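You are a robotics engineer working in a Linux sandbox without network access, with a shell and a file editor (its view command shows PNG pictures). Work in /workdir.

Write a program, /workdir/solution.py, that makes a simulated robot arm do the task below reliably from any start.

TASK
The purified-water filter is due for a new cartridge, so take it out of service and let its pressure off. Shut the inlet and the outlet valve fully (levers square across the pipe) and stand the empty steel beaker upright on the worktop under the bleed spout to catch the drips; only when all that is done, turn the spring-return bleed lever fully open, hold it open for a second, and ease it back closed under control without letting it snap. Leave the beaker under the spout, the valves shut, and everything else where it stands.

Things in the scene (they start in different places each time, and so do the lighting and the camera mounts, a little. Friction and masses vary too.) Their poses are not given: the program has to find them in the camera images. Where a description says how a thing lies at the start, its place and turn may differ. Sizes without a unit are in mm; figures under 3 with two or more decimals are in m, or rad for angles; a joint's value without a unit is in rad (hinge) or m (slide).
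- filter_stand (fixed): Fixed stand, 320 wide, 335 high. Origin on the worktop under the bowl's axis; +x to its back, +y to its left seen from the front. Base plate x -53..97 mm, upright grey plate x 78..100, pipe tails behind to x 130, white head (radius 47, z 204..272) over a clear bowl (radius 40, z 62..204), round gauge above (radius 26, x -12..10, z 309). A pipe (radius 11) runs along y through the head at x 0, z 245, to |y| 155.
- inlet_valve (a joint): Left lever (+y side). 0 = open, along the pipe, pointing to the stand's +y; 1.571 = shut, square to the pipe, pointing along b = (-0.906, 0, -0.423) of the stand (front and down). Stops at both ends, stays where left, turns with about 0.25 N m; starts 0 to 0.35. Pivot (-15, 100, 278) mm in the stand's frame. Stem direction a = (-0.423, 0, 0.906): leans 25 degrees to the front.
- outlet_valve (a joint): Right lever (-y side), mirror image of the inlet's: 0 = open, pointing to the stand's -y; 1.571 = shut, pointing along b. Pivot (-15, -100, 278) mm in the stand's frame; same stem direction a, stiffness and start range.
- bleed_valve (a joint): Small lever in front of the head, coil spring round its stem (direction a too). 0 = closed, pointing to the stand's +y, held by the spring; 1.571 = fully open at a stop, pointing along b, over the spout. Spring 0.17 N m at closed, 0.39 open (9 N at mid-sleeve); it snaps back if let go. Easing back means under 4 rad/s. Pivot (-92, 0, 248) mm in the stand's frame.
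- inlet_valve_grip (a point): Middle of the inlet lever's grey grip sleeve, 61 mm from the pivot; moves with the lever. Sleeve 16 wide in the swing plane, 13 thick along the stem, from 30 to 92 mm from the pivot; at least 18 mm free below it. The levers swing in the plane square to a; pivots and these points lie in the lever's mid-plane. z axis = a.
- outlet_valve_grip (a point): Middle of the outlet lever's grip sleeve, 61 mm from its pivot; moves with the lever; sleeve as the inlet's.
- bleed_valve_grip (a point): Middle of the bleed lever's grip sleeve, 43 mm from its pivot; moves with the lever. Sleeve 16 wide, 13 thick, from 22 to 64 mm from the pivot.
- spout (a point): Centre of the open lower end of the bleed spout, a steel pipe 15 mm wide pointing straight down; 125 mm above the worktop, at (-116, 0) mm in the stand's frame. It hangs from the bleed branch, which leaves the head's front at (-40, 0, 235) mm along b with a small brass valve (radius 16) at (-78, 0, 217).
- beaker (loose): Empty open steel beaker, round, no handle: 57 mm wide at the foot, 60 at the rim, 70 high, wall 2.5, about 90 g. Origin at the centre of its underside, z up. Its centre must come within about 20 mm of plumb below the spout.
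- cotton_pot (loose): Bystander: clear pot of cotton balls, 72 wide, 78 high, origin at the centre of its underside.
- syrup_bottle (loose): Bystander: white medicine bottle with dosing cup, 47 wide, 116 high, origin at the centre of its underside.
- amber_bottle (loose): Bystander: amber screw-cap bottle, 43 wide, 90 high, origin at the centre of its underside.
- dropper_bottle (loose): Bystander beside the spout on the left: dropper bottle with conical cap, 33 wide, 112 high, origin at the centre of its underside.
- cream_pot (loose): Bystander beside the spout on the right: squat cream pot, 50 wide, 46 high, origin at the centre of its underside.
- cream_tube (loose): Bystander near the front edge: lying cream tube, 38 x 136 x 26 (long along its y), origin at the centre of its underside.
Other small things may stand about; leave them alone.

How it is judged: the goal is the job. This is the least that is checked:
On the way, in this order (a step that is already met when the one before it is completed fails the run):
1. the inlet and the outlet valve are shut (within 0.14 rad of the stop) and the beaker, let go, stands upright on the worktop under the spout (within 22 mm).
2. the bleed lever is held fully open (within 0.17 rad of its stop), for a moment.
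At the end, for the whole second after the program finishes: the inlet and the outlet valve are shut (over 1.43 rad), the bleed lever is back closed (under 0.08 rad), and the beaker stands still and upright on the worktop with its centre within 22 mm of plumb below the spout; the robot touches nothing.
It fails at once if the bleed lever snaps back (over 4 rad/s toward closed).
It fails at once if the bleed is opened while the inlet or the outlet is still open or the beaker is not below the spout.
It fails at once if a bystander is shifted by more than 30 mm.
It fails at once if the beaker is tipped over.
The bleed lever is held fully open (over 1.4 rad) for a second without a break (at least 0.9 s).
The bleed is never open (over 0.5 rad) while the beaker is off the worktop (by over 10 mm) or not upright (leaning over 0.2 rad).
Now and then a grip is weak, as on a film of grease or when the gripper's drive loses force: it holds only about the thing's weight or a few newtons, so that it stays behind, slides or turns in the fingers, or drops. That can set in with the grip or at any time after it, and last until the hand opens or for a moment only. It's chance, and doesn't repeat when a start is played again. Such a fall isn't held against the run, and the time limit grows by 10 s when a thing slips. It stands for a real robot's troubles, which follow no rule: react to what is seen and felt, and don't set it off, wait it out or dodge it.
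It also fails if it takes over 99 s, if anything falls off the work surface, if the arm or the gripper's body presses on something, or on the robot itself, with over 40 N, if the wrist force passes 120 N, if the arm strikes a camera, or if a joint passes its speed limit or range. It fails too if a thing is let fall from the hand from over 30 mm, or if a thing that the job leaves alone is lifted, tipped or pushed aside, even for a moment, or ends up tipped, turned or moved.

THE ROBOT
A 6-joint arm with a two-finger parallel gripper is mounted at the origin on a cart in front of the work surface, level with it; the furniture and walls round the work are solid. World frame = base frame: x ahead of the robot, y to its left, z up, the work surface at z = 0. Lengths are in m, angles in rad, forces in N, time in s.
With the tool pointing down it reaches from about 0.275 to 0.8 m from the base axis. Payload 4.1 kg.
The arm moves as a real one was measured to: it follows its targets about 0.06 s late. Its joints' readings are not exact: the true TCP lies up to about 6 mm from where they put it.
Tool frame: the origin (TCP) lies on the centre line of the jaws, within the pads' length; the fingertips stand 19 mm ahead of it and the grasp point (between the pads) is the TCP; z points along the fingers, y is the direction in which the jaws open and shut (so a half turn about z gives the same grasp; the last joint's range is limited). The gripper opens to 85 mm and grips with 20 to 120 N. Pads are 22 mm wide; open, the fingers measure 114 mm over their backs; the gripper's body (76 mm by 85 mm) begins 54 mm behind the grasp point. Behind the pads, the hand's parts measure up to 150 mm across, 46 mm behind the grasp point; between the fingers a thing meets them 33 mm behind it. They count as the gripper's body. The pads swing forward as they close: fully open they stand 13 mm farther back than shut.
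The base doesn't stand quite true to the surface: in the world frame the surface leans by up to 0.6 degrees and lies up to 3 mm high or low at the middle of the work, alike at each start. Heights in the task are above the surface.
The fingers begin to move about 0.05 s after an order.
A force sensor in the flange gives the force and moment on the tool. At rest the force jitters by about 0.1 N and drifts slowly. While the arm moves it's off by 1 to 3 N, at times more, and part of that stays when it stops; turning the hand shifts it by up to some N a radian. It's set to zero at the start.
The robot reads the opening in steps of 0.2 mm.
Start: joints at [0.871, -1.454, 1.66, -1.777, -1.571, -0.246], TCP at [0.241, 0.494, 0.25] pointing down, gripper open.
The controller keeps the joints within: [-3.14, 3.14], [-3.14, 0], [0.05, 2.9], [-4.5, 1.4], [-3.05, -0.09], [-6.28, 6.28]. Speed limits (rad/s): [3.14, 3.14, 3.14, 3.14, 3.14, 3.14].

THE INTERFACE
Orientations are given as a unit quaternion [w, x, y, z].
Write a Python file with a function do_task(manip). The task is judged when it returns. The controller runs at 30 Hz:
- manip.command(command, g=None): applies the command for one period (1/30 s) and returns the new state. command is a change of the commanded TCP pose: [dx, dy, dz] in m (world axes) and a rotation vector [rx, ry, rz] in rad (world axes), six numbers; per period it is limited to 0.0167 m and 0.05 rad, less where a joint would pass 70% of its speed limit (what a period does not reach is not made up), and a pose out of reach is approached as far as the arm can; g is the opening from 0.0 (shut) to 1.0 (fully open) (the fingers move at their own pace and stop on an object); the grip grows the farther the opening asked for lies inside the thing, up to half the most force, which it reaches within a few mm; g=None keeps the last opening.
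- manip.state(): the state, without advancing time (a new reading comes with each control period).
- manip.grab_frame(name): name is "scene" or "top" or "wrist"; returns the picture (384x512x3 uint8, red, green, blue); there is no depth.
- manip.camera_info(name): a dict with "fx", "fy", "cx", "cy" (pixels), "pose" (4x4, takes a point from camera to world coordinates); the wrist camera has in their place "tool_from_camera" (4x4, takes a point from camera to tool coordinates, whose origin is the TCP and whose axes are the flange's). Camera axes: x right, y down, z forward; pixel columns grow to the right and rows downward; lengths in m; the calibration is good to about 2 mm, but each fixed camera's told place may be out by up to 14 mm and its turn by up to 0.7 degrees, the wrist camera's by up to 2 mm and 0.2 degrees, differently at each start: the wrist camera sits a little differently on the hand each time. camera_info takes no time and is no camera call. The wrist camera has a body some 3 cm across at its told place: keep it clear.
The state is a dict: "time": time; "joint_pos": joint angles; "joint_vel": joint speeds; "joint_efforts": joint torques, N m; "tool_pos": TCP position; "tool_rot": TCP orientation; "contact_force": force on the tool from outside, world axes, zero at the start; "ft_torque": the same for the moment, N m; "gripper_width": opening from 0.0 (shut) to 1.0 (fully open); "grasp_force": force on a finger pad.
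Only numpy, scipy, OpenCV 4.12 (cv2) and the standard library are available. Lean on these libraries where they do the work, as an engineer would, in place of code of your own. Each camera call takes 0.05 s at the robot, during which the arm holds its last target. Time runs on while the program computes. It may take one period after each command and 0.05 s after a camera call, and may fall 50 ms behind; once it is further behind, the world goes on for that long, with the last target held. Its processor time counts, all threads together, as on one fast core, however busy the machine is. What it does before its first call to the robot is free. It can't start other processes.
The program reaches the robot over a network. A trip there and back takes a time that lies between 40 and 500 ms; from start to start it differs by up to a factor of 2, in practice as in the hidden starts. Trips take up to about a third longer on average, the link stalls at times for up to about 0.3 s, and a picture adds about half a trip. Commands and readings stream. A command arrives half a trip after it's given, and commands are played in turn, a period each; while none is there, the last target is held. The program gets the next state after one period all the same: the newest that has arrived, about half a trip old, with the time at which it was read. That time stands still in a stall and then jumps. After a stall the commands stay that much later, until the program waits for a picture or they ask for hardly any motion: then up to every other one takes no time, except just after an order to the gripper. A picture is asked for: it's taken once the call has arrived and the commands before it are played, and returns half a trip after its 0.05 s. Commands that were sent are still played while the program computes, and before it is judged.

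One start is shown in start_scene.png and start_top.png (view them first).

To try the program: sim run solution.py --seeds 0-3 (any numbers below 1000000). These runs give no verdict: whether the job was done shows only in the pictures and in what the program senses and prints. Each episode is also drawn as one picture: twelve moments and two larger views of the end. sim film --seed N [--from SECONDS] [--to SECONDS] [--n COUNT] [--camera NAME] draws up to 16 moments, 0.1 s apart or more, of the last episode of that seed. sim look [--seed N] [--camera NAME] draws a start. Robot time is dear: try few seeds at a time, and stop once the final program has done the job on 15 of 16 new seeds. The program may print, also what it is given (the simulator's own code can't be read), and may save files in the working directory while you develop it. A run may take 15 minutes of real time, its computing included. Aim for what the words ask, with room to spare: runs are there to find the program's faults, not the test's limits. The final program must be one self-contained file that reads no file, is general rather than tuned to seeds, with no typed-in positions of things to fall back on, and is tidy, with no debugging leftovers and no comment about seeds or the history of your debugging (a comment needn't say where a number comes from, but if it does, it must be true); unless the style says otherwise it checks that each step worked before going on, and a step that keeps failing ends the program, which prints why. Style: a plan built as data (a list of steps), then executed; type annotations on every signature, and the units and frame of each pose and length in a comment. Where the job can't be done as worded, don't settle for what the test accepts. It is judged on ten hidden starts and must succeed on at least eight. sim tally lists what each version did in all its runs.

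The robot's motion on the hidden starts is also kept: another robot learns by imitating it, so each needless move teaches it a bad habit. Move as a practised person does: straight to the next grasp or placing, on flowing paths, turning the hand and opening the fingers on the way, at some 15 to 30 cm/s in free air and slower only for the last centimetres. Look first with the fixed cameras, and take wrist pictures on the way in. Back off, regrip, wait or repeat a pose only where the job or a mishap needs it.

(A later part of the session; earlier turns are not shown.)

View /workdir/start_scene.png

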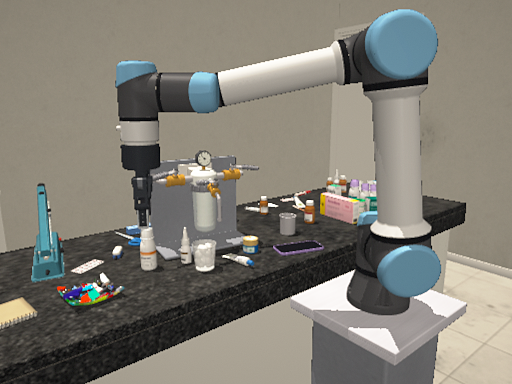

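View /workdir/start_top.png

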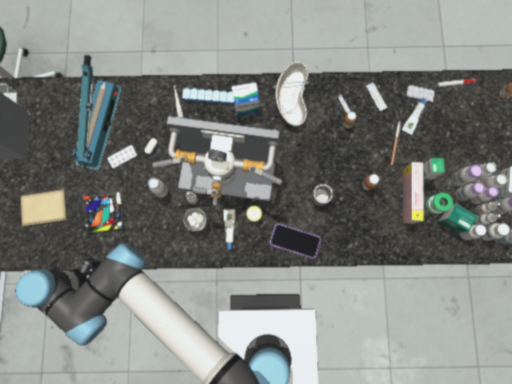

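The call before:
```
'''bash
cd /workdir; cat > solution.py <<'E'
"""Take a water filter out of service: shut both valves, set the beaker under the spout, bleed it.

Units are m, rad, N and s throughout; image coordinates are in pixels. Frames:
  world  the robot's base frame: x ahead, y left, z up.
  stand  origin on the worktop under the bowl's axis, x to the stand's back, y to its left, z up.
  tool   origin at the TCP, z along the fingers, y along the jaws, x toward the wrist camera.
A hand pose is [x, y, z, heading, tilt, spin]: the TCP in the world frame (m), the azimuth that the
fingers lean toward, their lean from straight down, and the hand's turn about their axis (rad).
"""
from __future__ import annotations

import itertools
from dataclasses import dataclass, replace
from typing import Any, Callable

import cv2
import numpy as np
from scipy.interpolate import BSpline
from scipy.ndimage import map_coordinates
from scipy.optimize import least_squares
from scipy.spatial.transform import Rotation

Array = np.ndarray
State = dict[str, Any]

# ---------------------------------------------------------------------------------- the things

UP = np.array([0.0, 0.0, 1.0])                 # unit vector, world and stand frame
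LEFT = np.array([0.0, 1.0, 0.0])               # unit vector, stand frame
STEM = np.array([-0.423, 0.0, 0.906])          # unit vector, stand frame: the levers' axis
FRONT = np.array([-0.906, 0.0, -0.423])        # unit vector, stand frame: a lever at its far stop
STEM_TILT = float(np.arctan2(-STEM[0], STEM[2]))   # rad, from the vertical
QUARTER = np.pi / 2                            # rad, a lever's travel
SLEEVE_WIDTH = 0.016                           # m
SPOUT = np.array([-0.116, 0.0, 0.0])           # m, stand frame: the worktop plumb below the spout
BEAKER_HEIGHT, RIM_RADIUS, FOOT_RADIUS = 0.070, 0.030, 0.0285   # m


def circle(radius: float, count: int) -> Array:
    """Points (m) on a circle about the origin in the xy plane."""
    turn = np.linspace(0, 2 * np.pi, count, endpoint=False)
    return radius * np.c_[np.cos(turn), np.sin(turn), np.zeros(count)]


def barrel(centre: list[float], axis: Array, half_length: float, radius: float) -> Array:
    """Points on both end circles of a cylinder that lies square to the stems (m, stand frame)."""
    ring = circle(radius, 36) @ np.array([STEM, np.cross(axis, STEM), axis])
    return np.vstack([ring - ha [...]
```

View /workdir/m0.png

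View /workdir/m1.png

```text
0.017913529000000095 0.166177609 0.103678732 Stand(origin=array([ 0.62644349, -0.05788536,  0.        ]), yaw=np.float64(0.11602919834299089))
0.01966728799999995 0.06111710100000001 0.09957111699999999 Stand(origin=array([0.6559384 , 0.00077832, 0.        ]), yaw=np.float64(-0.350631827502945))
0.01867360600000012 0.0611270949999998 0.10290743000000013 Stand(origin=array([0.6709074 , 0.03698493, 0.        ]), yaw=np.float64(-0.10883262020395287))
```

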